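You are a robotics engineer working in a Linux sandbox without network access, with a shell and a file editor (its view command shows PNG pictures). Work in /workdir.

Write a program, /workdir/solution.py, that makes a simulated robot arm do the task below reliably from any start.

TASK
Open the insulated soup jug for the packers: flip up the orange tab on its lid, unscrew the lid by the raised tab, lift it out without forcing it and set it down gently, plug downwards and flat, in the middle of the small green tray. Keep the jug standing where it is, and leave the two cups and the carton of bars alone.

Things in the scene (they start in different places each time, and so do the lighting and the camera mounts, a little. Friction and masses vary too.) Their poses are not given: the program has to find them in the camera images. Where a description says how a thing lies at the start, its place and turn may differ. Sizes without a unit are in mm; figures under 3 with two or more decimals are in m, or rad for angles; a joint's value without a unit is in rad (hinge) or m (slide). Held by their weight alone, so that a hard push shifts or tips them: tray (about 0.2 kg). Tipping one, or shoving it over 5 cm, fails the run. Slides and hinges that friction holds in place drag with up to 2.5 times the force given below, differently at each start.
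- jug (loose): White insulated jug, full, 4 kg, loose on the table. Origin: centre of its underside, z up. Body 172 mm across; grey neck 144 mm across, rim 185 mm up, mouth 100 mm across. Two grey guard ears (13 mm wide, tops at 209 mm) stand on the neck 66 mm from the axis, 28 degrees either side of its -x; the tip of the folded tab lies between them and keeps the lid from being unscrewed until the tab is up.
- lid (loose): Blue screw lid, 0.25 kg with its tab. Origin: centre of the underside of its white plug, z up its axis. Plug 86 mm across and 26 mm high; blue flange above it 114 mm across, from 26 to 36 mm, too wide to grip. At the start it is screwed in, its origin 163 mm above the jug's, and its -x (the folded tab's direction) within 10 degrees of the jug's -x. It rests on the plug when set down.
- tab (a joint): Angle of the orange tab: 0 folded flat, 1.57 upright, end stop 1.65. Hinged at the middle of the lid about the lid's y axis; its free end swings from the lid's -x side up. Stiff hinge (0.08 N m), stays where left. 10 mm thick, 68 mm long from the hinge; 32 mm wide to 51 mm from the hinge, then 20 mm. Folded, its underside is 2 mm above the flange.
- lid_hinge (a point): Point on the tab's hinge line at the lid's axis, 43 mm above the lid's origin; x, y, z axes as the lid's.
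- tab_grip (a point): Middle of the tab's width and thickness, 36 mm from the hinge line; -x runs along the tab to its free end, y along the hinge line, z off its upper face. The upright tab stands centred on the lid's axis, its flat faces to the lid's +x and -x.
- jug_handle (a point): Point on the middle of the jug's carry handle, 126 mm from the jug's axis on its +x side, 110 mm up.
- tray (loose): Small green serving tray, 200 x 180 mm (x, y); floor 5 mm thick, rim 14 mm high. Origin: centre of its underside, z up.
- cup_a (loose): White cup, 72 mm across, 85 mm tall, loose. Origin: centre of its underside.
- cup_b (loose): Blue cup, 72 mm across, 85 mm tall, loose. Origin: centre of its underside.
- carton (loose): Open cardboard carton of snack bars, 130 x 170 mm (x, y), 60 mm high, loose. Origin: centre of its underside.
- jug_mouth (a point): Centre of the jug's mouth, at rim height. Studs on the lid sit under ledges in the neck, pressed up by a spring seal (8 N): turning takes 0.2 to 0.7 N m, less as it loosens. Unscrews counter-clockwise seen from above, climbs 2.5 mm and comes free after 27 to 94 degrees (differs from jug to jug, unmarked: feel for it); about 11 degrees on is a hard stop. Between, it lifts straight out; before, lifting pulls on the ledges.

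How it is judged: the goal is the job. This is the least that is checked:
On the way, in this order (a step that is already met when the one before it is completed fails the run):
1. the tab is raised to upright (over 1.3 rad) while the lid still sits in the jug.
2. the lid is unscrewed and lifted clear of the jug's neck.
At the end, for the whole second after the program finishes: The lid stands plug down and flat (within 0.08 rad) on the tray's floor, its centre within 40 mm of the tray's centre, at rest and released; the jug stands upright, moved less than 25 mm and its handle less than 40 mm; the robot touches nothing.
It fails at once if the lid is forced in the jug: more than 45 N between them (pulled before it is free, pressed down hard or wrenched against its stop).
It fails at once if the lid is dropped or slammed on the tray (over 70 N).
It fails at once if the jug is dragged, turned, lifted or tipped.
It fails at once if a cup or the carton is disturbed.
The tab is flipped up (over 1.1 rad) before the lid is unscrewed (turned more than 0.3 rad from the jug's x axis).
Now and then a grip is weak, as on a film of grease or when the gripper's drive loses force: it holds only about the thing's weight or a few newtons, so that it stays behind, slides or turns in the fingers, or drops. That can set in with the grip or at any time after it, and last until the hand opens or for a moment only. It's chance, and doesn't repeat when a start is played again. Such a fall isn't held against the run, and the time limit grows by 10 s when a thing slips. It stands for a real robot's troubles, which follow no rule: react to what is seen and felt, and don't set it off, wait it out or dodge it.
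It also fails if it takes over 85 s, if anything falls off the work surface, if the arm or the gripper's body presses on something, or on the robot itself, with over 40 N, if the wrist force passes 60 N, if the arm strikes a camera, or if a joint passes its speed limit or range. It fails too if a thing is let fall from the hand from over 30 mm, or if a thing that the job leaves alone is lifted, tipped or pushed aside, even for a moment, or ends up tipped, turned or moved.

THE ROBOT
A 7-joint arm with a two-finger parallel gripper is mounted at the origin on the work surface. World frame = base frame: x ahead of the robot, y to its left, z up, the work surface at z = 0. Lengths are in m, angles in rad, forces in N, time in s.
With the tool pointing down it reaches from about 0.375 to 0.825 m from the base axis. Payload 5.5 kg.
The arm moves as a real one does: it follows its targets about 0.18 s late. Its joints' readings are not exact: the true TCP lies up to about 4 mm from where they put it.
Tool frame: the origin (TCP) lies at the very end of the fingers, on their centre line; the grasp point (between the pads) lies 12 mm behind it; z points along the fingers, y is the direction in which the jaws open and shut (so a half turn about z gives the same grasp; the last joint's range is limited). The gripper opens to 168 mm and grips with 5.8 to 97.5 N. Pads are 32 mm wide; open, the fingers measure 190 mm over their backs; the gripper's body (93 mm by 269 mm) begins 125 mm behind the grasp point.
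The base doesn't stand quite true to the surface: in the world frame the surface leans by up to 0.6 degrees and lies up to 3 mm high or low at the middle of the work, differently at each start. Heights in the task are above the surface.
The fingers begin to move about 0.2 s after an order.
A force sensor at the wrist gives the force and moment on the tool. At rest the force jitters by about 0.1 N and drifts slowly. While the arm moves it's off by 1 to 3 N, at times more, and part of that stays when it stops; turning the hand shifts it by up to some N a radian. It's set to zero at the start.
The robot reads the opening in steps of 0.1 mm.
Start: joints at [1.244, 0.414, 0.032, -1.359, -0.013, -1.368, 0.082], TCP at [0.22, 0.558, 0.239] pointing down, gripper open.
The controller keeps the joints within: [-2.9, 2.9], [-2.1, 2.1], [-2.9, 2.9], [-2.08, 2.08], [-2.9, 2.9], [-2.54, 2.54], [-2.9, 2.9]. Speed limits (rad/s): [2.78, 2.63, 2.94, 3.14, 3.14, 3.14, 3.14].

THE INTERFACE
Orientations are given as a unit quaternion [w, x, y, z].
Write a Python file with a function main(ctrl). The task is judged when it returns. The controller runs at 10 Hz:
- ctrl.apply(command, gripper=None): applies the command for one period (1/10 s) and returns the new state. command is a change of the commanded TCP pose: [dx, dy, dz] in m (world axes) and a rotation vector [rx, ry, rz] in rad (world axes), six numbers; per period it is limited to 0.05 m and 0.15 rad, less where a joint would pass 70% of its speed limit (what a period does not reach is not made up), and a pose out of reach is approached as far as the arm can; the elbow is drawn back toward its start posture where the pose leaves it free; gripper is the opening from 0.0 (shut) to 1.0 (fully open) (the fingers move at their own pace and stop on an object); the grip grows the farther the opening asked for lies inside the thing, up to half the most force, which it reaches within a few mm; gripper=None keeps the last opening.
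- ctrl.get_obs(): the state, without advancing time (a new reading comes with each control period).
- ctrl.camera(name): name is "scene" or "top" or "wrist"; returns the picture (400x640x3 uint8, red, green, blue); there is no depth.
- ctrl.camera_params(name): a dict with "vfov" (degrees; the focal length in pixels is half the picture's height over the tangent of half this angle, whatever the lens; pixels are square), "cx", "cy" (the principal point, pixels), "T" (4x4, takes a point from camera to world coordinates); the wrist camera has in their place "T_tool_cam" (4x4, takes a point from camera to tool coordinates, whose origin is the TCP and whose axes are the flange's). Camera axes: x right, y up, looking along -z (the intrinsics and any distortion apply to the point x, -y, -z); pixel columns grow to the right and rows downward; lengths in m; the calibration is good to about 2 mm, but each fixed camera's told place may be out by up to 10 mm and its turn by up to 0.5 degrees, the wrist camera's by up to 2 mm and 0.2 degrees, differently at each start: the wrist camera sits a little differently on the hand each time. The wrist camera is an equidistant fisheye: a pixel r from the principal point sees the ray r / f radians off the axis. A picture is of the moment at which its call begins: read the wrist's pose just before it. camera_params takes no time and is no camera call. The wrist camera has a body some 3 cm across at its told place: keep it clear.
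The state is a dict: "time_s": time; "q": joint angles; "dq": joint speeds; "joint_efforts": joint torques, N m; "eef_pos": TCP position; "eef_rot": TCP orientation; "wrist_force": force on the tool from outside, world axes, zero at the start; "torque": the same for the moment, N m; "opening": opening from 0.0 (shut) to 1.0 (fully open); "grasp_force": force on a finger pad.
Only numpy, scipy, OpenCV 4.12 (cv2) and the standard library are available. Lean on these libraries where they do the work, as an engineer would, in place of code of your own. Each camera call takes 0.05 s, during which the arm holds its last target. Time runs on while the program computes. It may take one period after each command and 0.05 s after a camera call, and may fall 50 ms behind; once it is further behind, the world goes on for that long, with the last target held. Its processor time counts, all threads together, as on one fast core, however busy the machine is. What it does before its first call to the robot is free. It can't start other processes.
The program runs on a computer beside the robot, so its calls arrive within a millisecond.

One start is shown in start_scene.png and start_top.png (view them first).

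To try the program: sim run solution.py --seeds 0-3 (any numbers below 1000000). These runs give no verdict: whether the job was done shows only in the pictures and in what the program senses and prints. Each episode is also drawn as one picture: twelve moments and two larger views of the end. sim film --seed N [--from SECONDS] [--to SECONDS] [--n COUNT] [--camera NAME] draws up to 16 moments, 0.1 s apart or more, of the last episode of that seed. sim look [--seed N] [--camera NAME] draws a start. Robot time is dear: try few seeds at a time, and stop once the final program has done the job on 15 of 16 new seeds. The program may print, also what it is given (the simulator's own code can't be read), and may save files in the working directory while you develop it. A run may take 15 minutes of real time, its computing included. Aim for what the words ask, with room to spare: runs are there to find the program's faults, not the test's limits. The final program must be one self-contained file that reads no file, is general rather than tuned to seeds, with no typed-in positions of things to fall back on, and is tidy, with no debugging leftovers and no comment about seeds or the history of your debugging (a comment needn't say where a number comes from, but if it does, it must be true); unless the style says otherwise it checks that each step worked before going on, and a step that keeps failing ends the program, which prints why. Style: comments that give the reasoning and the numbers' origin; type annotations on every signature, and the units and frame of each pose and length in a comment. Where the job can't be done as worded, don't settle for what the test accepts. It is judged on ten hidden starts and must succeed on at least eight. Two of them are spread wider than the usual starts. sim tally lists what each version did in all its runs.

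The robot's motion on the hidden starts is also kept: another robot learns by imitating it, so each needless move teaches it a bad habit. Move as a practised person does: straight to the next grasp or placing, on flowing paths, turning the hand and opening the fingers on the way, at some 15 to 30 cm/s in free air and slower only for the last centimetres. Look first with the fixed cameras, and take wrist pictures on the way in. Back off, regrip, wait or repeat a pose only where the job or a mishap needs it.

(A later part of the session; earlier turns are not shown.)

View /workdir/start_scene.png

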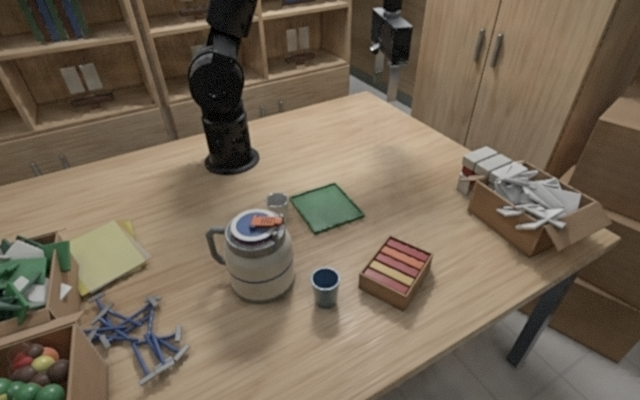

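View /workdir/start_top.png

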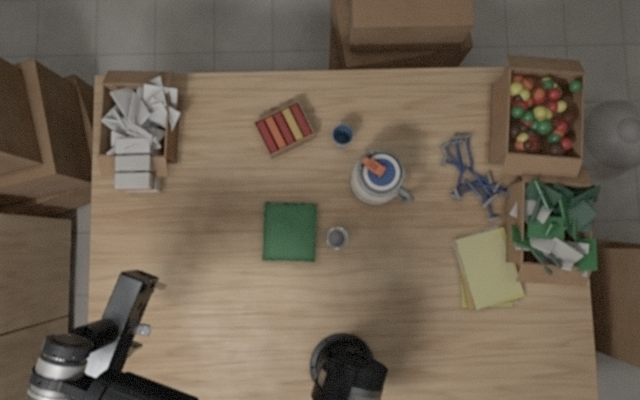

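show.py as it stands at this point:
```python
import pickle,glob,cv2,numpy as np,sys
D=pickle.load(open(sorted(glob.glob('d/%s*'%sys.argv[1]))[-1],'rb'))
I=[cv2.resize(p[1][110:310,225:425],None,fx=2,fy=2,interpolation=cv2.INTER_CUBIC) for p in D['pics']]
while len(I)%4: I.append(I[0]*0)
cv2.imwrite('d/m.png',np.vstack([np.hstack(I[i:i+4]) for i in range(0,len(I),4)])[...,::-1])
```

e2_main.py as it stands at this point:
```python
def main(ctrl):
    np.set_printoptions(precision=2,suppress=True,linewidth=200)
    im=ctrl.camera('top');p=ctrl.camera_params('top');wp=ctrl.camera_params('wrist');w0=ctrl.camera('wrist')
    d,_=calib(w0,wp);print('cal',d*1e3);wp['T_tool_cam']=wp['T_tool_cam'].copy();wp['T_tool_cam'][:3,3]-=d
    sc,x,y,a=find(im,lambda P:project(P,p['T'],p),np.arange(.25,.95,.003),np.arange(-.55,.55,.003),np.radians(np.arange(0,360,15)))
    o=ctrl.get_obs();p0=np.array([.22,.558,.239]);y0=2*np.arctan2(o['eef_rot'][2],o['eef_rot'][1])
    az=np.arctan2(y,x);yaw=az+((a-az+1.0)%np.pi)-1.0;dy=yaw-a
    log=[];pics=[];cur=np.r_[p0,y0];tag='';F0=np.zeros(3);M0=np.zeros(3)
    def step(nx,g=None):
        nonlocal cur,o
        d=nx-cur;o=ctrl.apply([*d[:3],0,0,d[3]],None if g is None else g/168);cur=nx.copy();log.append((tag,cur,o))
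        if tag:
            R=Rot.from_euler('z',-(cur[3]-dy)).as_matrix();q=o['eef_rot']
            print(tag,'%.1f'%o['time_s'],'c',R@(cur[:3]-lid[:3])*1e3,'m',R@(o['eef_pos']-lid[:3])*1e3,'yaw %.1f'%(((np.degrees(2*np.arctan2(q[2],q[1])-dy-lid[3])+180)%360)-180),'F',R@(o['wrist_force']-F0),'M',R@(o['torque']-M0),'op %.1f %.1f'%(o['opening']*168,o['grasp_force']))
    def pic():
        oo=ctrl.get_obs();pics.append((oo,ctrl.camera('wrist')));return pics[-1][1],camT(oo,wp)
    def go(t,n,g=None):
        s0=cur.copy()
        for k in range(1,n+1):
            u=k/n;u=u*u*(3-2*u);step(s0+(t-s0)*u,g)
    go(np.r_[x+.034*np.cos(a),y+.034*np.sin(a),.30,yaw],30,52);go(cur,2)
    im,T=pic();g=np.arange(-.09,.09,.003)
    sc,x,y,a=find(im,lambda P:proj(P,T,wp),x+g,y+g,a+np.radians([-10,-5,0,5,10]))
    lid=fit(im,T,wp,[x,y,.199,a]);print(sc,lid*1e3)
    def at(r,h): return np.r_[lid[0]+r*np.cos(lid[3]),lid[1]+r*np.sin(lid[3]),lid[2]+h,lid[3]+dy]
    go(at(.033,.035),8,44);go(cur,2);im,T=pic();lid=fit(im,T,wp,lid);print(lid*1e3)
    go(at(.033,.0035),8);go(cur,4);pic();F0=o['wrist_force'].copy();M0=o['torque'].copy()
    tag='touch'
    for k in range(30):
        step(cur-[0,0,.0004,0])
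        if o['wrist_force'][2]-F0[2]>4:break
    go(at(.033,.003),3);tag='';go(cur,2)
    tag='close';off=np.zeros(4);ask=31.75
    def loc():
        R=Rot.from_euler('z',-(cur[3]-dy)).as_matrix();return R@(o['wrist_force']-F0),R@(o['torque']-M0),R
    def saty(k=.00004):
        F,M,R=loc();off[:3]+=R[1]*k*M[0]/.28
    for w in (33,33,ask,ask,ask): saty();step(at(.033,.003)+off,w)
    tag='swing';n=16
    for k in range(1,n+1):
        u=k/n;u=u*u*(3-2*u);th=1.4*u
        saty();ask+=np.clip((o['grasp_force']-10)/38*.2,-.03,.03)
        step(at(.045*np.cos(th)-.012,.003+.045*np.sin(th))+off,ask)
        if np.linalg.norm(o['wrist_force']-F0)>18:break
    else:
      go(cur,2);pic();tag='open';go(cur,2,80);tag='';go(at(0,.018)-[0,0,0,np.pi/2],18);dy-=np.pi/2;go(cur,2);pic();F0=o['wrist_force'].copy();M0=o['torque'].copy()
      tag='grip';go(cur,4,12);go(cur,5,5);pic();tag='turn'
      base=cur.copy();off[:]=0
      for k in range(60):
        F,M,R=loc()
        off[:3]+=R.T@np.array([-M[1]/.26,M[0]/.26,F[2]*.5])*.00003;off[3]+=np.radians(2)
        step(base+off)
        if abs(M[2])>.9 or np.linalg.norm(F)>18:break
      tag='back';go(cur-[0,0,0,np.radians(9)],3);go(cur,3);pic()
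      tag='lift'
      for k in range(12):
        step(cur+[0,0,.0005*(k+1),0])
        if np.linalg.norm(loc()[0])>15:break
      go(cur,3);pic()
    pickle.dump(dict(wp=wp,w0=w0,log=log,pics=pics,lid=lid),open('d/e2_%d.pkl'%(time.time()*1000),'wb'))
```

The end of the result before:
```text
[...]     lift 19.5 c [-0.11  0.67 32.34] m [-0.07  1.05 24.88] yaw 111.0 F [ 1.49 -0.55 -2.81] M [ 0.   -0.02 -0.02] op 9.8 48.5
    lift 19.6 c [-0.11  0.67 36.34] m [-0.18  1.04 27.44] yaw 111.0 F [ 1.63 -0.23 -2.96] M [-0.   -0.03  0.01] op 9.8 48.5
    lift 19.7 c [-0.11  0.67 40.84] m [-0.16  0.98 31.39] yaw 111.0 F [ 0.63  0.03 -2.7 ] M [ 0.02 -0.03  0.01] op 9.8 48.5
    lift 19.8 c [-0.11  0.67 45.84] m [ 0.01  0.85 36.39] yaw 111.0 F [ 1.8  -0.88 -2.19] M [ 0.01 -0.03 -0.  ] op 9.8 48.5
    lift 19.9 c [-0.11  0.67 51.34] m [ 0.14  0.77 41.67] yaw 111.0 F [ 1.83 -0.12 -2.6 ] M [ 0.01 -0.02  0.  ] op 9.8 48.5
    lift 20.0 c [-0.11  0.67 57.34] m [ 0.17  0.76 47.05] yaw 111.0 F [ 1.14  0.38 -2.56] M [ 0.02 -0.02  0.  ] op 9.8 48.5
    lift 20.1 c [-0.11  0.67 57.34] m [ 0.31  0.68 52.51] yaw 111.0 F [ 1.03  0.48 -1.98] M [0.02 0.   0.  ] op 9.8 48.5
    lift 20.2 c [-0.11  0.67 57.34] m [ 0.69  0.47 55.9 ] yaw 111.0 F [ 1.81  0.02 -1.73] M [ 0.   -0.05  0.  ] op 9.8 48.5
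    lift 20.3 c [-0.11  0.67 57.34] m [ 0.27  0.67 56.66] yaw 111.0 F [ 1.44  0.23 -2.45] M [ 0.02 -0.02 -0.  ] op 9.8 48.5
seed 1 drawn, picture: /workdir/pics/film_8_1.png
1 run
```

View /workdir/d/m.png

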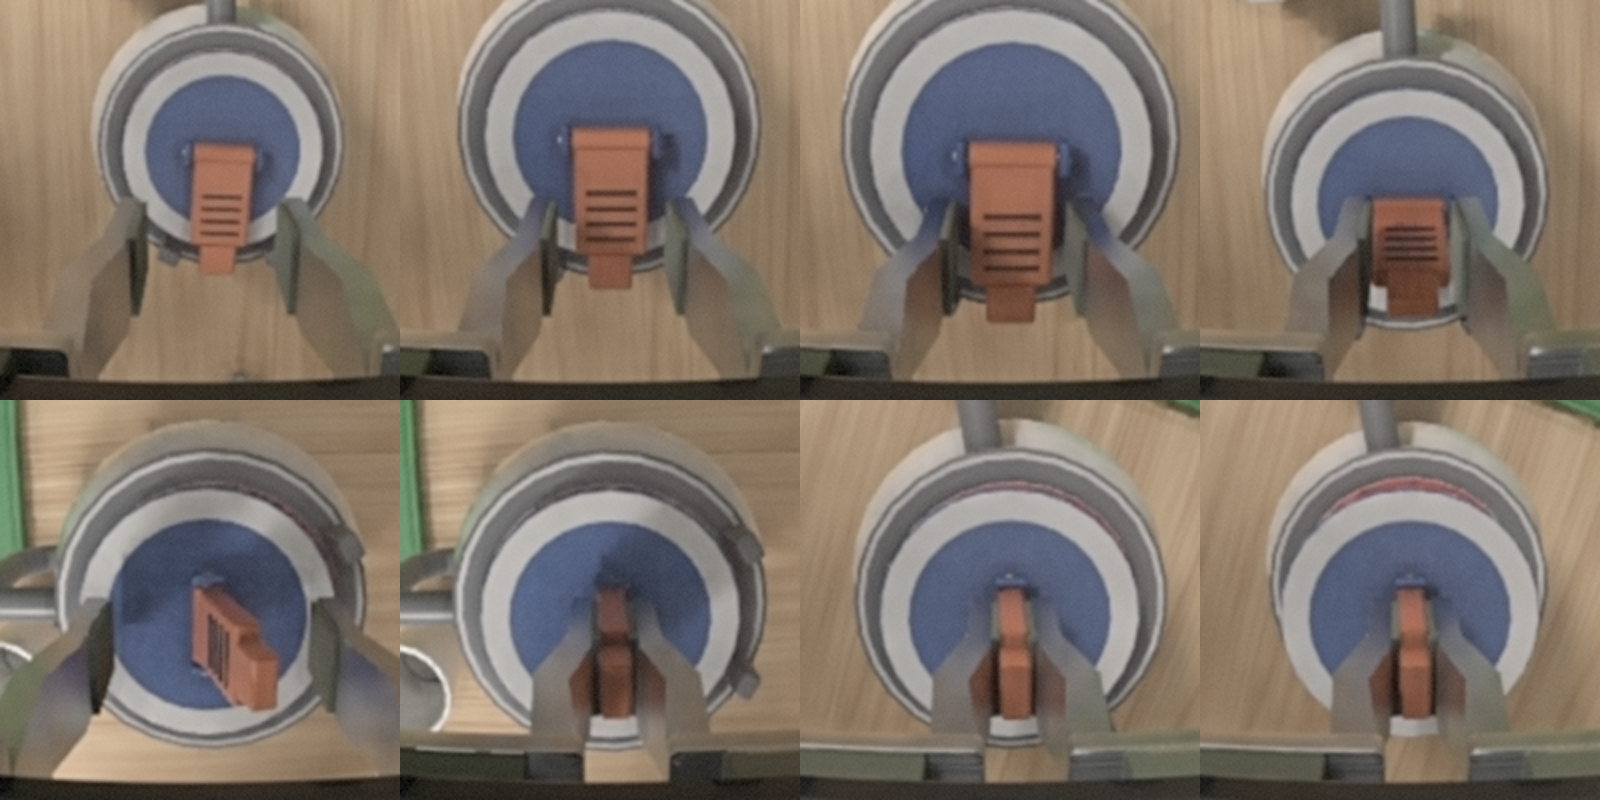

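```bash
cd /workdir; python3 - <<'E'
s=open('e2_main.py').read()
s=s.replace("go(at(.033,.0035),8);go(cur,4)","go(at(.033,.007),8);go(cur,4)")
s=s.replace("F0[2]>4:break","F0[2]>3:break").replace("go(at(.033,.003),3);tag='';","tag='';go(at(.033,.005),3);")
s=s.replace("tag='close';","tag='';").replace("at(.033,.003)+off","at(.033,.005)+off").replace(".003+.045*np.sin",".005+.045*np.sin").replace("tag='swing';","").replace("tag='open';","").replace("tag='grip';","")
s=s.replace("F[2]*.5])*.00003;off[3]+=np.radians(2)","(F[2]+6)*1.3])*.00003;off[3]+=np.radians(1.5)*(k>5)").replace("range(60)","range(85)")
s=s.replace("abs(M[2])>.9 or","(k>15 and abs(M[2])>.6) or off[2]>.008 or").replace("np.radians(9)","np.radians(5)").replace("tag='back'","tag=''").replace("tag='lift'","")
open('e2_main.py','w').write(s)
E
cat lib.py e2_main.py > e2.py; sim run e2.py --seeds 1-2 | cut -c1-150;python3 show.py e2
```

```text
seed 1: ran (23.62 s, 0.12 s of it while the program computed)
  peaks (forces smoothed over 0.04 s; joint_speed as a share of its limit): {'wrist_N': 10.24, 'joint_speed': 0.39}
  printed:
    cal [-0.58 -1.66 -0.4 ]
    0.89756644 [ 536.86 -133.    197.54 4656.15]
    [ 536.56 -132.34  197.57 4662.04]
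    touch 5.9 c [33.  -0.   6.6] m [32.77 -0.13  4.84] yaw -0.0 F [ 0.26  0.03 -0.1 ] M [0.01 0.01 0.01] op 44.0 0.0
    touch 6.0 c [33.  -0.   6.2] m [32.85 -0.16  4.7 ] yaw -0.0 F [ 0.02 -0.25 -0.12] M [ 0.01 -0.   -0.  ] op 44.0 0.0
    touch 6.1 c [33.  -0.   5.8] m [32.84 -0.03  5.  ] yaw -0.0 F [0.14 0.11 0.35] M [ 0.01 -0.    0.01] op 44.0 0.0
    touch 6.2 c [33.  -0.   5.4] m [32.78  0.13  5.22] yaw 0.0 F [-0.02 -0.16  0.04] M [ 0.01 -0.01  0.  ] op 44.0 0.0
    touch 6.3 c [33. -0.  5.] m [32.79  0.19  5.11] yaw 0.0 F [-0.02 -0.12  0.17] M [ 0.   -0.    0.01] op 44.0 0.0
    touch 6.4 c [33.  -0.   4.6] m [32.82  0.18  4.78] yaw -0.0 F [-0.22 -0.39 -0.05] M [ 0.   -0.01  0.  ] op 44.0 0.0
    touch 6.5 c [33.  -0.   4.2] m [32.83  0.18  4.37] yaw -0.0 F [-0.13  0.22 -0.08] M [ 0.01 -0.01  0.01] op 44.0 0.0
    touch 6.6 c [33.  -0.   3.8] m [32.82  0.18  3.98] yaw -0.0 F [-0.28 -0.11  0.12] M [-0.    0.01  0.  ] op 44.0 0.0
    touch 6.7 c [33.  -0.   3.4] m [32.82  0.19  3.6 ] yaw -0.0 F [-0.02  0.25 -0.08] M [0.01 0.01 0.  ] op 44.0 0.0
    touch 6.8 c [33. -0.  3.] m [32.82  0.19  3.21] yaw -0.0 F [-0.13  0.23  0.08] M [-0.01 -0.01  0.01] op 44.0 0.0
    touch 6.9 c [33.  -0.   2.6] m [32.82  0.2   2.82] yaw -0.0 F [-0.35  0.31 -0.06] M [ 0.   -0.01  0.01] op 44.0 0.0
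    touch 7.0 c [33.  -0.   2.2] m [32.82  0.19  2.42] yaw -0.0 F [-0.24  0.18  0.15] M [ 0.02  0.   -0.  ] op 44.0 0.0
    touch 7.1 c [33.  -0.   1.8] m [32.83  0.19  2.05] yaw -0.0 F [-0.37  0.33  2.49] M [-0.1   0.04 -0.01] op 44.0 1.1
    touch 7.2 c [33.  -0.   1.4] m [32.86  0.21  1.82] yaw -0.0 F [-0.68 -0.3   4.7 ] M [-0.34  0.11 -0.02] op 44.0 2.4
    turn 13.3 c [ 0.06  0.01 18.02] m [-0.21  0.05 17.31] yaw -0.0 F [ 2.31  0.81 -7.  ] M [ 0.11 -0.55 -0.02] op 9.9 48.3
    turn 13.4 c [ 0.12  0.03 17.98] m [-0.2   0.05 17.33] yaw -0.0 F [ 1.91  0.83 -7.6 ] M [ 0.11 -0.42 -0.02] op 9.9 48.3
    turn 13.5 c [ 0.17  0.04 17.92] m [-0.2   0.06 17.34] yaw -0.0 F [ 1.87  0.5  -7.63] M [ 0.04 -0.43 -0.02] op 9.9 48.3
    turn 13.6 c [ 0.22  0.04 17.85] m [-0.2   0.07 17.34] yaw 0.0 F [ 1.55  0.47 -7.41] M [-0.04 -0.35 -0.01] op 9.9 48.3
    turn 13.7 c [ 0.26  0.04 17.8 ] m [-0.19  0.07 17.33] yaw 0.0 F [ 0.99 -0.1  -7.34] M [-0.11 -0.21 -0.03] op 9.9 48.3
    turn 13.8 c [ 0.28  0.02 17.75] m [-0.18  0.07 17.3 ] yaw 0.0 F [ 0.42 -0.4  -7.09] M [-0.19 -0.05 -0.02] op 9.9 48.3
    turn 13.9 c [ 0.29 -0.01 17.71] m [-0.16  0.09 17.28] yaw 0.0 F [-0.42 -0.65 -6.38] M [-0.27  0.16 -0.04] op 9.9 48.3
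    turn 14.0 c [ 0.27 -0.04 17.69] m [-0.09  0.15 17.25] yaw 0.7 F [ 0.15 -0.4  -6.04] M [-0.2   0.15 -0.29] op 9.9 48.4
    turn 14.1 c [ 0.25 -0.07 17.69] m [-0.01  0.23 17.24] yaw 2.0 F [ 0.09 -0.13 -5.94] M [-0.14  0.06 -0.29] op 9.9 48.4
    turn 14.2 c [ 0.24 -0.1  17.69] m [ 0.05  0.24 17.25] yaw 3.4 F [ 0.27  0.05 -6.07] M [-0.08  0.04 -0.3 ] op 9.9 48.4
    turn 14.3 c [ 0.23 -0.11 17.69] m [ 0.12  0.18 17.25] yaw 4.9 F [ 0.3  -0.27 -6.5 ] M [-0.06  0.03 -0.31] op 9.9 48.4
    turn 14.4 c [ 0.22 -0.12 17.67] m [ 0.15  0.12 17.24] yaw 6.4 F [ 0.55  0.07 -6.81] M [-0.09  0.03 -0.31] op 9.9 48.4
    turn 14.5 c [ 0.22 -0.14 17.64] m [ 0.15  0.09 17.23] yaw 7.9 F [ 0.19 -0.46 -6.41] M [-0.11  0.02 -0.3 ] op 9.9 48.4
    turn 14.6 c [ 0.21 -0.16 17.62] m [ 0.14  0.09 17.23] yaw 9.4 F [ 0.29  0.1  -5.88] M [-0.12  0.02 -0.3 ] op 9.9 48.4
    turn 14.7 c [ 0.2  -0.18 17.63] m [ 0.14  0.1  17.22] yaw 10.9 F [ 0.69 -0.1  -5.36] M [-0.11  0.01 -0.29] op 9.9 48.4
    turn 14.8 c [ 0.2  -0.19 17.65] m [ 0.13  0.11 17.22] yaw 12.4 F [ 0.94  0.1  -4.75] M [-0.1   0.01 -0.26] op 9.9 48.3
    turn 14.9 c [ 0.19 -0.21 17.7 ] m [ 0.09  0.08 17.22] yaw 13.9 F [ 0.66 -0.32 -5.54] M [-0.1   0.02 -0.29] op 9.9 48.4
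    turn 15.0 c [ 0.18 -0.23 17.72] m [ 0.06  0.06 17.2 ] yaw 15.4 F [ 1.4  -0.03 -5.65] M [-0.08  0.03 -0.3 ] op 9.9 48.4
    turn 15.1 c [ 0.17 -0.24 17.73] m [ 0.05  0.03 17.21] yaw 16.9 F [ 1.06 -0.29 -5.75] M [-0.07  0.03 -0.3 ] op 9.9 48.4
    turn 15.2 c [ 0.16 -0.26 17.74] m [ 0.04  0.   17.21] yaw 18.4 F [ 0.67  0.06 -6.64] M [-0.08  0.05 -0.3 ] op 9.9 48.4
    turn 15.3 c [ 0.15 -0.27 17.72] m [ 0.02 -0.02 17.22] yaw 19.9 F [ 0.84  0.18 -6.92] M [-0.09  0.04 -0.31] op 9.9 48.4
    turn 15.4 c [ 0.14 -0.28 17.68] m [ 0.03 -0.03 17.22] yaw 21.4 F [ 1.12  0.18 -5.99] M [-0.08  0.06 -0.3 ] op 9.9 48.4
    turn 15.5 c [ 0.12 -0.3  17.68] m [ 0.03 -0.03 17.22] yaw 22.9 F [ 0.4  -0.02 -6.23] M [-0.09  0.08 -0.29] op 9.9 48.4
    turn 15.6 c [ 0.1  -0.31 17.67] m [ 0.04 -0.03 17.22] yaw 24.4 F [ 0.63 -0.27 -6.43] M [-0.09  0.08 -0.29] op 9.9 48.4
    turn 15.7 c [ 0.09 -0.32 17.65] m [ 0.05 -0.02 17.23] yaw 25.9 F [ 0.63 -0.01 -5.77] M [-0.08  0.08 -0.27] op 9.9 48.4
    turn 15.8 c [ 0.07 -0.33 17.66] m [ 0.05 -0.03 17.23] yaw 27.4 F [ 0.39  0.21 -6.54] M [-0.08  0.06 -0.29] op 9.9 48.4
    turn 15.9 c [ 0.05 -0.34 17.64] m [ 0.03 -0.05 17.19] yaw 28.9 F [ 0.36  0.23 -5.95] M [-0.06  0.06 -0.29] op 9.9 48.4
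    turn 16.0 c [ 0.04 -0.35 17.64] m [ 0.02 -0.06 17.19] yaw 30.4 F [ 0.6  -0.18 -5.59] M [-0.06  0.06 -0.3 ] op 9.9 48.4
    turn 16.1 c [ 0.02 -0.36 17.66] m [-0.   -0.07 17.19] yaw 31.9 F [ 0.98 -0.09 -6.06] M [-0.05  0.07 -0.3 ] op 9.9 48.4
    turn 16.2 c [ 0.   -0.36 17.66] m [-0.01 -0.08 17.19] yaw 33.4 F [ 0.47 -0.03 -5.9 ] M [-0.04  0.07 -0.29] op 9.9 48.4
    turn 16.3 c [-0.01 -0.37 17.66] m [-0.04 -0.08 17.18] yaw 34.9 F [ 0.64  0.64 -5.84] M [-0.05  0.09 -0.29] op 9.9 48.4
    turn 16.4 c [-0.03 -0.37 17.67] m [-0.05 -0.09 17.19] yaw 36.4 F [ 1.24  0.22 -5.82] M [-0.05  0.09 -0.3 ] op 9.9 48.4
    turn 16.5 c [-0.05 -0.38 17.68] m [-0.06 -0.08 17.2 ] yaw 37.9 F [ 0.6   0.22 -6.26] M [-0.03  0.1  -0.28] op 9.9 48.4
    turn 16.6 c [-0.08 -0.38 17.67] m [-0.07 -0.08 17.21] yaw 39.4 F [ 0.55  0.46 -5.21] M [-0.01  0.13 -0.27] op 9.9 48.3
    turn 16.7 c [-0.1  -0.38 17.7 ] m [-0.05 -0.07 17.22] yaw 40.9 F [ 0.58  0.33 -6.12] M [-0.02  0.06 -0.3 ] op 9.9 48.4
    turn 16.8 c [-0.12 -0.38 17.69] m [-0.08 -0.1  17.19] yaw 42.4 F [ 0.88  0.26 -6.39] M [-0.01  0.05 -0.29] op 9.9 48.4
    turn 16.9 c [-0.13 -0.37 17.68] m [-0.1 -0.1 17.2] yaw 43.9 F [ 1.18  0.55 -6.3 ] M [-0.01  0.04 -0.3 ] op 9.9 48.4
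    turn 17.0 c [-0.15 -0.37 17.66] m [-0.14 -0.12 17.2 ] yaw 45.4 F [ 1.11  0.25 -6.12] M [ 0.01  0.04 -0.3 ] op 9.9 48.4
    turn 17.1 c [-0.16 -0.36 17.66] m [-0.18 -0.13 17.19] yaw 46.9 F [ 0.74  0.65 -6.18] M [ 0.02  0.05 -0.29] op 9.9 48.4
    turn 17.2 c [-0.18 -0.36 17.65] m [-0.21 -0.13 17.19] yaw 48.4 F [ 0.69  0.75 -6.74] M [ 0.03  0.08 -0.3 ] op 9.9 48.4
    turn 17.3 c [-0.2  -0.35 17.62] m [-0.24 -0.13 17.19] yaw 49.9 F [ 0.77  0.17 -6.62] M [-0.    0.12 -0.29] op 9.9 48.4
    turn 17.4 c [-0.22 -0.34 17.6 ] m [-0.14 -0.06 17.18] yaw 51.4 F [ 0.79  0.19 -5.81] M [-0.    0.18 -0.29] op 9.9 48.3
    turn 17.5 c [-0.25 -0.34 17.61] m [-0.08 -0.04 17.19] yaw 52.9 F [ 1.24  0.54 -5.29] M [ 0.01  0.11 -0.27] op 9.9 48.4
    turn 17.6 c [-0.27 -0.33 17.63] m [-0.1  -0.01 17.19] yaw 54.4 F [ 0.52  0.59 -4.95] M [ 0.04  0.14 -0.23] op 9.9 48.3
    turn 17.7 c [-0.29 -0.32 17.68] m [-0.09 -0.01 17.25] yaw 55.9 F [ 0.34  1.31 -3.12] M [ 0.03  0.19 -0.17] op 9.9 48.3
    turn 17.8 c [-0.32 -0.3  17.79] m [ 0.01 -0.   17.38] yaw 57.4 F [ 0.69  0.89 -1.76] M [ 0.01  0.19 -0.15] op 9.9 48.3
    turn 17.9 c [-0.35 -0.29 17.95] m [ 0.07  0.01 17.51] yaw 58.9 F [ 0.9   0.53 -0.65] M [ 0.01  0.17 -0.12] op 9.9 48.3
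    turn 18.0 c [-0.38 -0.28 18.16] m [ 0.16  0.04 17.63] yaw 60.4 F [ 0.91  0.46 -0.2 ] M [-0.01  0.16 -0.12] op 9.9 48.3
    turn 18.1 c [-0.41 -0.27 18.39] m [ 0.24  0.09 17.76] yaw 61.9 F [1.27 0.15 0.89] M [-0.01  0.17 -0.11] op 9.9 48.3
    turn 18.2 c [-0.43 -0.26 18.66] m [ 0.38  0.14 17.93] yaw 63.4 F [ 1.01 -0.21  1.16] M [-0.01  0.16 -0.1 ] op 9.9 48.3
    turn 18.3 c [-0.46 -0.25 18.94] m [ 0.52  0.21 18.11] yaw 64.9 F [1.19 0.22 0.79] M [-0.02  0.15 -0.1 ] op 9.9 48.3
    turn 18.4 c [-0.48 -0.24 19.2 ] m [ 0.69  0.26 18.31] yaw 66.4 F [0.83 0.26 0.29] M [-0.02  0.14 -0.07] op 9.9 48.3
    turn 18.5 c [-0.5  -0.23 19.45] m [ 0.86  0.31 18.5 ] yaw 67.9 F [ 0.83  0.36 -0.4 ] M [-0.01  0.13 -0.07] op 9.9 48.3
    turn 18.6 c [-0.52 -0.22 19.66] m [ 0.83  0.32 18.71] yaw 69.4 F [ 1.97  0.2  -1.44] M [ 0.06 -0.08 -0.07] op 9.9 48.3
    turn 18.7 c [-0.52 -0.2  19.84] m [ 0.35  0.22 18.94] yaw 70.9 F [ 2.1  -0.05 -1.96] M [ 0.05 -0.08 -0.08] op 9.9 48.3
    turn 18.8 c [-0.52 -0.18 20.  ] m [ 0.01  0.16 19.14] yaw 72.4 F [ 1.83  0.39 -2.22] M [ 0.06 -0.03 -0.07] op 9.9 48.3
    turn 18.9 c [-0.52 -0.16 20.15] m [-0.19  0.12 19.31] yaw 73.9 F [ 1.5   0.34 -2.12] M [ 0.08  0.02 -0.07] op 9.9 48.3
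    turn 19.0 c [-0.52 -0.14 20.3 ] m [-0.27  0.08 19.51] yaw 75.4 F [ 1.21  0.06 -1.24] M [ 0.04  0.02 -0.05] op 9.9 48.3
    turn 19.1 c [-0.53 -0.12 20.48] m [-0.3   0.06 19.72] yaw 76.9 F [ 1.26 -0.41 -1.26] M [ 0.05  0.02 -0.04] op 9.9 48.3
    turn 19.2 c [-0.53 -0.1  20.67] m [-0.34  0.08 19.9 ] yaw 78.4 F [ 1.74  0.05 -1.05] M [ 0.05  0.02 -0.03] op 9.9 48.3
    turn 19.3 c [-0.54 -0.08 20.86] m [-0.38  0.11 20.05] yaw 79.9 F [ 1.73 -0.05 -1.5 ] M [ 0.05  0.03 -0.03] op 9.9 48.3
    turn 19.4 c [-0.54 -0.06 21.04] m [-0.42  0.16 20.19] yaw 81.4 F [ 1.95  0.2  -1.62] M [ 0.07  0.01 -0.02] op 9.9 48.3
    turn 19.5 c [-0.55 -0.04 21.21] m [-0.44  0.2  20.33] yaw 82.9 F [ 1.73 -0.15 -2.13] M [ 0.11 -0.02 -0.02] op 9.9 48.3
    turn 19.6 c [-0.54 -0.01 21.36] m [-0.45  0.24 20.49] yaw 84.4 F [ 1.47  0.26 -2.04] M [ 0.12 -0.06 -0.02] op 9.9 48.3
    turn 19.7 c [-0.54  0.02 21.51] m [-0.47  0.24 20.64] yaw 85.9 F [ 1.5   0.32 -2.63] M [ 0.08 -0.12 -0.03] op 9.9 48.3
    turn 19.8 c [-0.52  0.04 21.64] m [-0.3   0.08 20.81] yaw 87.4 F [ 5.78 -1.72 -3.4 ] M [-0.44 -1.21 -0.23] op 9.8 48.5
    turn 19.9 c [-0.38  0.   21.75] m [-0.15 -0.09 20.96] yaw 88.8 F [ 7.86 -1.73 -4.57] M [-0.57 -1.94 -0.58] op 9.9 48.7
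    turn 20.0 c [-0.16 -0.06 21.8 ] m [-0.24  0.01 20.97] yaw 90.3 F [ 3.99 -0.58 -3.67] M [-0.27 -0.8  -0.65] op 9.9 48.7
    turn 20.1 c [-0.07 -0.09 21.89] m [-0.52  0.15 20.94] yaw 91.8 F [ 3.15 -0.65 -2.53] M [-0.36 -0.59 -0.64] op 9.9 48.7
seed 2: ran (23.22 s, 0.12 s of it while the program computed)
  peaks (forces smoothed over 0.04 s; joint_speed as a share of its limit): {'wrist_N': 9.7, 'joint_speed': 0.4}
  printed:
    cal [-1.29  0.28  0.15]
    0.9050209 [ 480.65  185.82  197.2  3077.79]
    [ 480.58  186.3   198.12 3072.  ]
    touch 5.9 c [33.   0.   6.6] m [33.06  0.02  5.13] yaw -0.0 F [ 0.18 -0.02 -0.07] M [-0.01  0.01 -0.  ] op 44.0 0.0
    touch 6.0 c [33.   0.   6.2] m [32.98  0.02  5.19] yaw -0.0 F [ 0.22 -0.01 -0.06] M [-0.01  0.01 -0.01] op 44.0 0.0
    touch 6.1 c [33.   0.   5.8] m [32.9  -0.07  5.39] yaw -0.0 F [0.15 0.03 0.13] M [ 0.    0.02 -0.01] op 44.0 0.0
    touch 6.2 c [33.   0.   5.4] m [32.85 -0.17  5.39] yaw 0.0 F [ 0.13 -0.2   0.12] M [-0.01  0.    0.  ] op 44.0 0.0
    touch 6.3 c [33.  0.  5.] m [32.82 -0.19  5.15] yaw -0.0 F [-0.04  0.07 -0.26] M [0.01 0.   0.  ] op 44.0 0.0
    touch 6.4 c [33.   0.   4.6] m [32.81 -0.17  4.78] yaw -0.0 F [-0.07 -0.07 -0.31] M [-0.   -0.01 -0.01] op 44.0 0.0
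    touch 6.5 c [33.   0.   4.2] m [32.82 -0.17  4.38] yaw -0.0 F [ 0.09 -0.02 -0.28] M [-0.01 -0.   -0.  ] op 44.0 0.0
    touch 6.6 c [33.   0.   3.8] m [32.81 -0.18  3.99] yaw -0.0 F [ 0.01  0.26 -0.58] M [-0.01  0.   -0.  ] op 44.0 0.0
    touch 6.7 c [33.   0.   3.4] m [32.81 -0.18  3.6 ] yaw -0.0 F [ 0.17 -0.02 -0.54] M [-0.01  0.   -0.  ] op 44.0 0.0
    touch 6.8 c [33.  0.  3.] m [32.81 -0.18  3.22] yaw -0.0 F [ 0.02 -0.16 -0.47] M [ 0. -0.  0.] op 44.0 0.0
    touch 6.9 c [33.   0.   2.6] m [32.81 -0.19  2.82] yaw -0.0 F [-0.09  0.12 -0.04] M [0. 0. 0.] op 44.0 0.0
    touch 7.0 c [33.   0.   2.2] m [32.81 -0.19  2.42] yaw -0.0 F [ 0.11  0.07 -0.31] M [0.01 0.01 0.01] op 44.0 0.0
    touch 7.1 c [33.   0.   1.8] m [32.81 -0.18  2.02] yaw -0.0 F [-0.08 -0.12 -0.36] M [ 0. -0.  0.] op 44.0 0.0
    touch 7.2 c [33.   0.   1.4] m [32.81 -0.19  1.62] yaw -0.0 F [ 0.01 -0.3  -0.25] M [-0.    0.01 -0.01] op 44.0 0.0
    touch 7.3 c [33.  0.  1.] m [32.79 -0.2   1.29] yaw 0.0 F [1.02 0.22 3.63] M [-0.08 -0.16  0.  ] op 44.0 1.7
    turn 13.4 c [-0.05 -0.03 18.17] m [-0.4  -0.31 17.55] yaw -0.0 F [-1.67 -1.1  -2.79] M [-0.3   0.65  0.01] op 9.8 48.5
    turn 13.5 c [-0.13 -0.06 18.29] m [-0.41 -0.31 17.58] yaw -0.0 F [-1.31 -1.27 -3.35] M [-0.34  0.53  0.01] op 9.8 48.5
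    turn 13.6 c [-0.19 -0.1  18.4 ] m [-0.43 -0.34 17.59] yaw -0.0 F [-0.4  -0.61 -3.86] M [-0.13  0.29  0.01] op 9.8 48.5
    turn 13.7 c [-0.22 -0.12 18.48] m [-0.45 -0.35 17.62] yaw -0.0 F [ 0.57 -0.01 -4.87] M [0.03 0.01 0.01] op 9.8 48.5
    turn 13.8 c [-0.22 -0.12 18.53] m [-0.47 -0.36 17.66] yaw -0.0 F [ 1.15  0.47 -5.94] M [ 0.1  -0.18  0.02] op 9.8 48.5
    turn 13.9 c [-0.2  -0.1  18.53] m [-0.5  -0.37 17.71] yaw -0.0 F [ 1.22  0.13 -7.16] M [ 0.16 -0.26  0.02] op 9.8 48.5
    turn 14.0 c [-0.18 -0.08 18.48] m [-0.51 -0.36 17.74] yaw 0.0 F [ 1.52  0.05 -8.28] M [ 0.1  -0.26 -0.01] op 9.8 48.5
    turn 14.1 c [-0.15 -0.06 18.39] m [-0.53 -0.33 17.78] yaw 0.7 F [-0.14 -0.28 -9.48] M [ 0.01  0.13 -0.27] op 9.9 48.5
    turn 14.2 c [-0.16 -0.06 18.26] m [-0.49 -0.29 17.82] yaw 2.0 F [ -0.45  -0.26 -10.03] M [ 0.06  0.29 -0.3 ] op 9.9 48.5
    turn 14.3 c [-0.2  -0.05 18.1 ] m [-0.37 -0.24 17.81] yaw 3.4 F [-0.85 -1.   -9.84] M [-0.01  0.32 -0.29] op 9.9 48.5
    turn 14.4 c [-0.24 -0.04 17.95] m [-0.28 -0.16 17.78] yaw 4.9 F [-0.74 -0.44 -8.29] M [-0.06  0.29 -0.28] op 9.9 48.5
    turn 14.5 c [-0.27 -0.04 17.86] m [-0.2  -0.06 17.75] yaw 6.4 F [ 0.24 -0.47 -7.31] M [-0.    0.19 -0.24] op 9.9 48.5
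    turn 14.6 c [-0.29 -0.03 17.81] m [-0.07 -0.   17.65] yaw 7.9 F [-0.28 -0.84 -5.52] M [-0.04  0.22 -0.23] op 9.9 48.5
    turn 14.7 c [-0.32 -0.03 17.83] m [ 0.02  0.03 17.59] yaw 9.4 F [-0.18 -0.41 -4.32] M [-0.04  0.17 -0.22] op 9.9 48.5
    turn 14.8 c [-0.34 -0.03 17.89] m [-0.02  0.   17.55] yaw 10.9 F [ 0.99 -0.22 -3.59] M [-0.01 -0.04 -0.19] op 9.8 48.5
    turn 14.9 c [-0.34 -0.02 17.99] m [-0.26 -0.04 17.53] yaw 12.4 F [ 0.98 -0.55 -3.35] M [ 0.02 -0.03 -0.19] op 9.8 48.5
    turn 15.0 c [-0.33 -0.01 18.09] m [-0.4  -0.05 17.55] yaw 13.9 F [ 0.83 -0.19 -3.63] M [ 0.06  0.01 -0.2 ] op 9.8 48.5
    turn 15.1 c [-0.34  0.01 18.18] m [-0.47 -0.05 17.57] yaw 15.4 F [ 0.44 -0.46 -3.97] M [ 0.08  0.05 -0.21] op 9.8 48.5
    turn 15.2 c [-0.34  0.03 18.26] m [-0.49 -0.06 17.61] yaw 16.9 F [-0.13 -0.18 -5.  ] M [ 0.1   0.08 -0.22] op 9.8 48.5
    turn 15.3 c [-0.35  0.05 18.3 ] m [-0.5  -0.05 17.65] yaw 18.4 F [-0.08 -0.58 -5.32] M [ 0.12  0.11 -0.22] op 9.8 48.5
    turn 15.4 c [-0.36  0.07 18.33] m [-0.51 -0.05 17.7 ] yaw 19.9 F [-0.44 -0.11 -6.34] M [ 0.13  0.08 -0.25] op 9.8 48.5
    turn 15.5 c [-0.37  0.09 18.32] m [-0.48 -0.03 17.7 ] yaw 21.4 F [ 0.13 -0.04 -7.2 ] M [ 0.12  0.14 -0.26] op 9.8 48.5
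    turn 15.6 c [-0.38  0.12 18.27] m [-0.46 -0.02 17.7 ] yaw 22.9 F [ 0.07 -0.16 -7.51] M [ 0.12  0.11 -0.28] op 9.9 48.5
    turn 15.7 c [-0.39  0.14 18.21] m [-0.44  0.01 17.71] yaw 24.4 F [-0.12  0.   -7.96] M [ 0.1   0.14 -0.27] op 9.9 48.5
    turn 15.8 c [-0.4   0.16 18.13] m [-0.49  0.04 17.69] yaw 25.9 F [ 0.46 -0.77 -7.43] M [ 0.08 -0.06 -0.28] op 9.9 48.5
    turn 15.9 c [-0.39  0.18 18.08] m [-0.62  0.08 17.68] yaw 27.4 F [-0.06 -0.5  -6.82] M [ 0.11  0.01 -0.27] op 9.8 48.5
    turn 16.0 c [-0.39  0.21 18.05] m [-0.68  0.15 17.67] yaw 28.9 F [ 0.23  0.06 -6.53] M [ 0.13  0.03 -0.26] op 9.8 48.5
    turn 16.1 c [-0.38  0.23 18.03] m [-0.72  0.2  17.66] yaw 30.4 F [ 0.15 -0.17 -6.63] M [ 0.14  0.04 -0.24] op 9.8 48.5
    turn 16.2 c [-0.38  0.26 18.  ] m [-0.73  0.24 17.65] yaw 31.9 F [ 0.13  0.45 -5.74] M [ 0.18  0.07 -0.23] op 9.8 48.5
    turn 16.3 c [-0.38  0.29 18.01] m [-0.74  0.28 17.65] yaw 33.4 F [-0.27  0.1  -5.17] M [ 0.16  0.05 -0.22] op 9.8 48.5
    turn 16.4 c [-0.38  0.32 18.04] m [-0.69  0.3  17.63] yaw 34.9 F [-0.39  0.16 -5.69] M [ 0.2   0.08 -0.23] op 9.8 48.5
    turn 16.5 c [-0.38  0.35 18.06] m [-0.65  0.3  17.61] yaw 36.4 F [ 0.13  0.53 -5.59] M [ 0.18  0.08 -0.22] op 9.8 48.5
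    turn 16.6 c [-0.38  0.38 18.07] m [-0.64  0.33 17.61] yaw 37.9 F [ 0.05 -0.5  -5.82] M [ 0.17  0.09 -0.23] op 9.8 48.5
    turn 16.7 c [-0.38  0.41 18.08] m [-0.62  0.35 17.61] yaw 39.4 F [ 0.57  0.1  -5.8 ] M [ 0.16  0.1  -0.23] op 9.8 48.5
    turn 16.8 c [-0.38  0.44 18.09] m [-0.6   0.38 17.61] yaw 40.9 F [ 0.57 -0.23 -5.53] M [ 0.16  0.1  -0.22] op 9.8 48.5
    turn 16.9 c [-0.38  0.47 18.1 ] m [-0.59  0.41 17.61] yaw 42.4 F [ 0.44 -0.1  -5.24] M [ 0.17  0.1  -0.22] op 9.8 48.5
    turn 17.0 c [-0.38  0.5  18.13] m [-0.57  0.45 17.62] yaw 43.9 F [-0.28  0.2  -6.24] M [ 0.18  0.11 -0.23] op 9.8 48.5
    turn 17.1 c [-0.38  0.53 18.13] m [-0.56  0.49 17.63] yaw 45.4 F [ 0.02 -0.3  -6.37] M [ 0.19  0.08 -0.22] op 9.8 48.5
    turn 17.2 c [-0.37  0.56 18.11] m [-0.64  0.58 17.64] yaw 46.9 F [ 0.19 -0.35 -5.7 ] M [ 0.18 -0.04 -0.2 ] op 9.8 48.5
    turn 17.3 c [-0.35  0.59 18.12] m [-0.77  0.73 17.7 ] yaw 48.4 F [-0.34  0.07 -4.69] M [ 0.29  0.05 -0.18] op 9.8 48.5
    turn 17.4 c [-0.34  0.63 18.17] m [-0.8   0.76 17.75] yaw 49.9 F [ 0.12 -0.12 -3.42] M [ 0.21  0.01 -0.11] op 9.8 48.5
    turn 17.5 c [-0.33  0.67 18.27] m [-0.88  0.85 17.88] yaw 51.4 F [ 0.06 -0.09 -1.93] M [ 0.19 -0.01 -0.11] op 9.8 48.5
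    turn 17.6 c [-0.31  0.7  18.43] m [-0.93  0.94 17.99] yaw 52.9 F [ 0.28  0.45 -0.24] M [ 0.2  -0.01 -0.09] op 9.8 48.5
    turn 17.7 c [-0.29  0.73 18.66] m [-0.99  1.03 18.1 ] yaw 54.4 F [ 0.49 -0.02  0.1 ] M [ 0.19 -0.03 -0.09] op 9.8 48.5
    turn 17.8 c [-0.26  0.76 18.9 ] m [-1.07  1.14 18.22] yaw 55.9 F [-0.09 -0.    0.3 ] M [ 0.2  -0.06 -0.08] op 9.8 48.5
    turn 17.9 c [-0.23  0.79 19.14] m [-1.15  1.23 18.36] yaw 57.4 F [ 1.48 -0.7   0.73] M [ 0.04 -0.35 -0.08] op 9.8 48.5
    turn 18.0 c [-0.17  0.8  19.4 ] m [-1.12  1.34 18.48] yaw 58.9 F [ 3.14 -1.08  1.6 ] M [-0.22 -0.79 -0.08] op 9.8 48.5
    turn 18.1 c [-0.06  0.77 19.7 ] m [-1.05  1.43 18.63] yaw 60.4 F [ 3.11 -1.78  1.34] M [-0.32 -0.96 -0.09] op 9.8 48.5
    turn 18.2 c [ 0.07  0.73 19.99] m [-0.98  1.39 18.9 ] yaw 61.9 F [ 1.33 -0.18  0.23] M [ 0.   -0.47 -0.08] op 9.8 48.5
    turn 18.3 c [ 0.14  0.73 20.23] m [-0.93  1.33 19.19] yaw 63.4 F [-0.18  0.43 -1.47] M [ 0.29 -0.09 -0.06] op 9.8 48.5
    turn 18.4 c [ 0.17  0.76 20.41] m [-0.72  1.18 19.47] yaw 64.9 F [-0.05  0.22 -2.6 ] M [ 0.36 -0.02 -0.06] op 9.8 48.5
    turn 18.5 c [ 0.2   0.8  20.54] m [-0.42  1.07 19.7 ] yaw 66.4 F [-0.39  0.42 -4.37] M [ 0.37 -0.05 -0.06] op 9.8 48.5
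    turn 18.6 c [ 0.22  0.83 20.6 ] m [-0.19  1.04 19.89] yaw 67.9 F [ 0.5   0.68 -2.88] M [ 0.35 -0.13 -0.05] op 9.8 48.5
    turn 18.7 c [ 0.26  0.87 20.72] m [-0.04  1.   20.07] yaw 69.4 F [ 0.36  0.39 -0.91] M [ 0.16 -0.16 -0.02] op 9.8 48.5
    turn 18.8 c [ 0.3   0.88 20.92] m [-0.02  1.01 20.25] yaw 70.9 F [ 0.09  0.16 -0.65] M [ 0.14 -0.14 -0.04] op 9.8 48.5
    turn 18.9 c [ 0.34  0.88 21.13] m [ 0.01  1.03 20.4 ] yaw 72.4 F [ 0.28 -0.   -1.12] M [ 0.12 -0.13 -0.03] op 9.8 48.5
    turn 19.0 c [ 0.38  0.89 21.32] m [ 0.08  1.02 20.55] yaw 73.9 F [ 0.54 -0.26 -1.38] M [ 0.12 -0.11 -0.03] op 9.8 48.5
    turn 19.1 c [ 0.42  0.89 21.5 ] m [ 0.15  1.   20.7 ] yaw 75.4 F [ 0.55  0.21 -1.17] M [ 0.1  -0.1  -0.03] op 9.8 48.5
    turn 19.2 c [ 0.45  0.89 21.69] m [ 0.21  0.97 20.85] yaw 76.9 F [ 0.36  0.14 -1.09] M [ 0.09 -0.1  -0.02] op 9.8 48.5
    turn 19.3 c [ 0.49  0.89 21.88] m [ 0.27  0.93 21.  ] yaw 78.4 F [ 0.15 -0.01 -1.51] M [ 0.07 -0.08 -0.03] op 9.8 48.5
    turn 19.4 c [ 0.52  0.88 22.06] m [ 0.35  0.9  21.15] yaw 79.9 F [ 0.39  0.13 -2.48] M [ 0.06 -0.05 -0.01] op 9.8 48.5
    turn 19.5 c [ 0.55  0.88 22.19] m [ 0.41  0.77 21.29] yaw 81.4 F [ 0.08 -0.96 -2.2 ] M [-0.26  0.03 -0.19] op 9.8 48.5
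    turn 19.6 c [ 0.57  0.83 22.34] m [ 0.42  0.57 21.39] yaw 82.8 F [ 0.31 -1.49 -4.15] M [-0.34  0.02 -0.64] op 9.9 48.6
    turn 19.7 c [ 0.58  0.78 22.41] m [ 0.43  0.69 21.51] yaw 84.4 F [ 0.41 -0.86 -4.16] M [-0.27  0.09 -0.46] op 9.9 48.6
seed 1 drawn, picture: /workdir/pics/film_10_1.png
seed 2 drawn, picture: /workdir/pics/film_10_2.png
2 run
```

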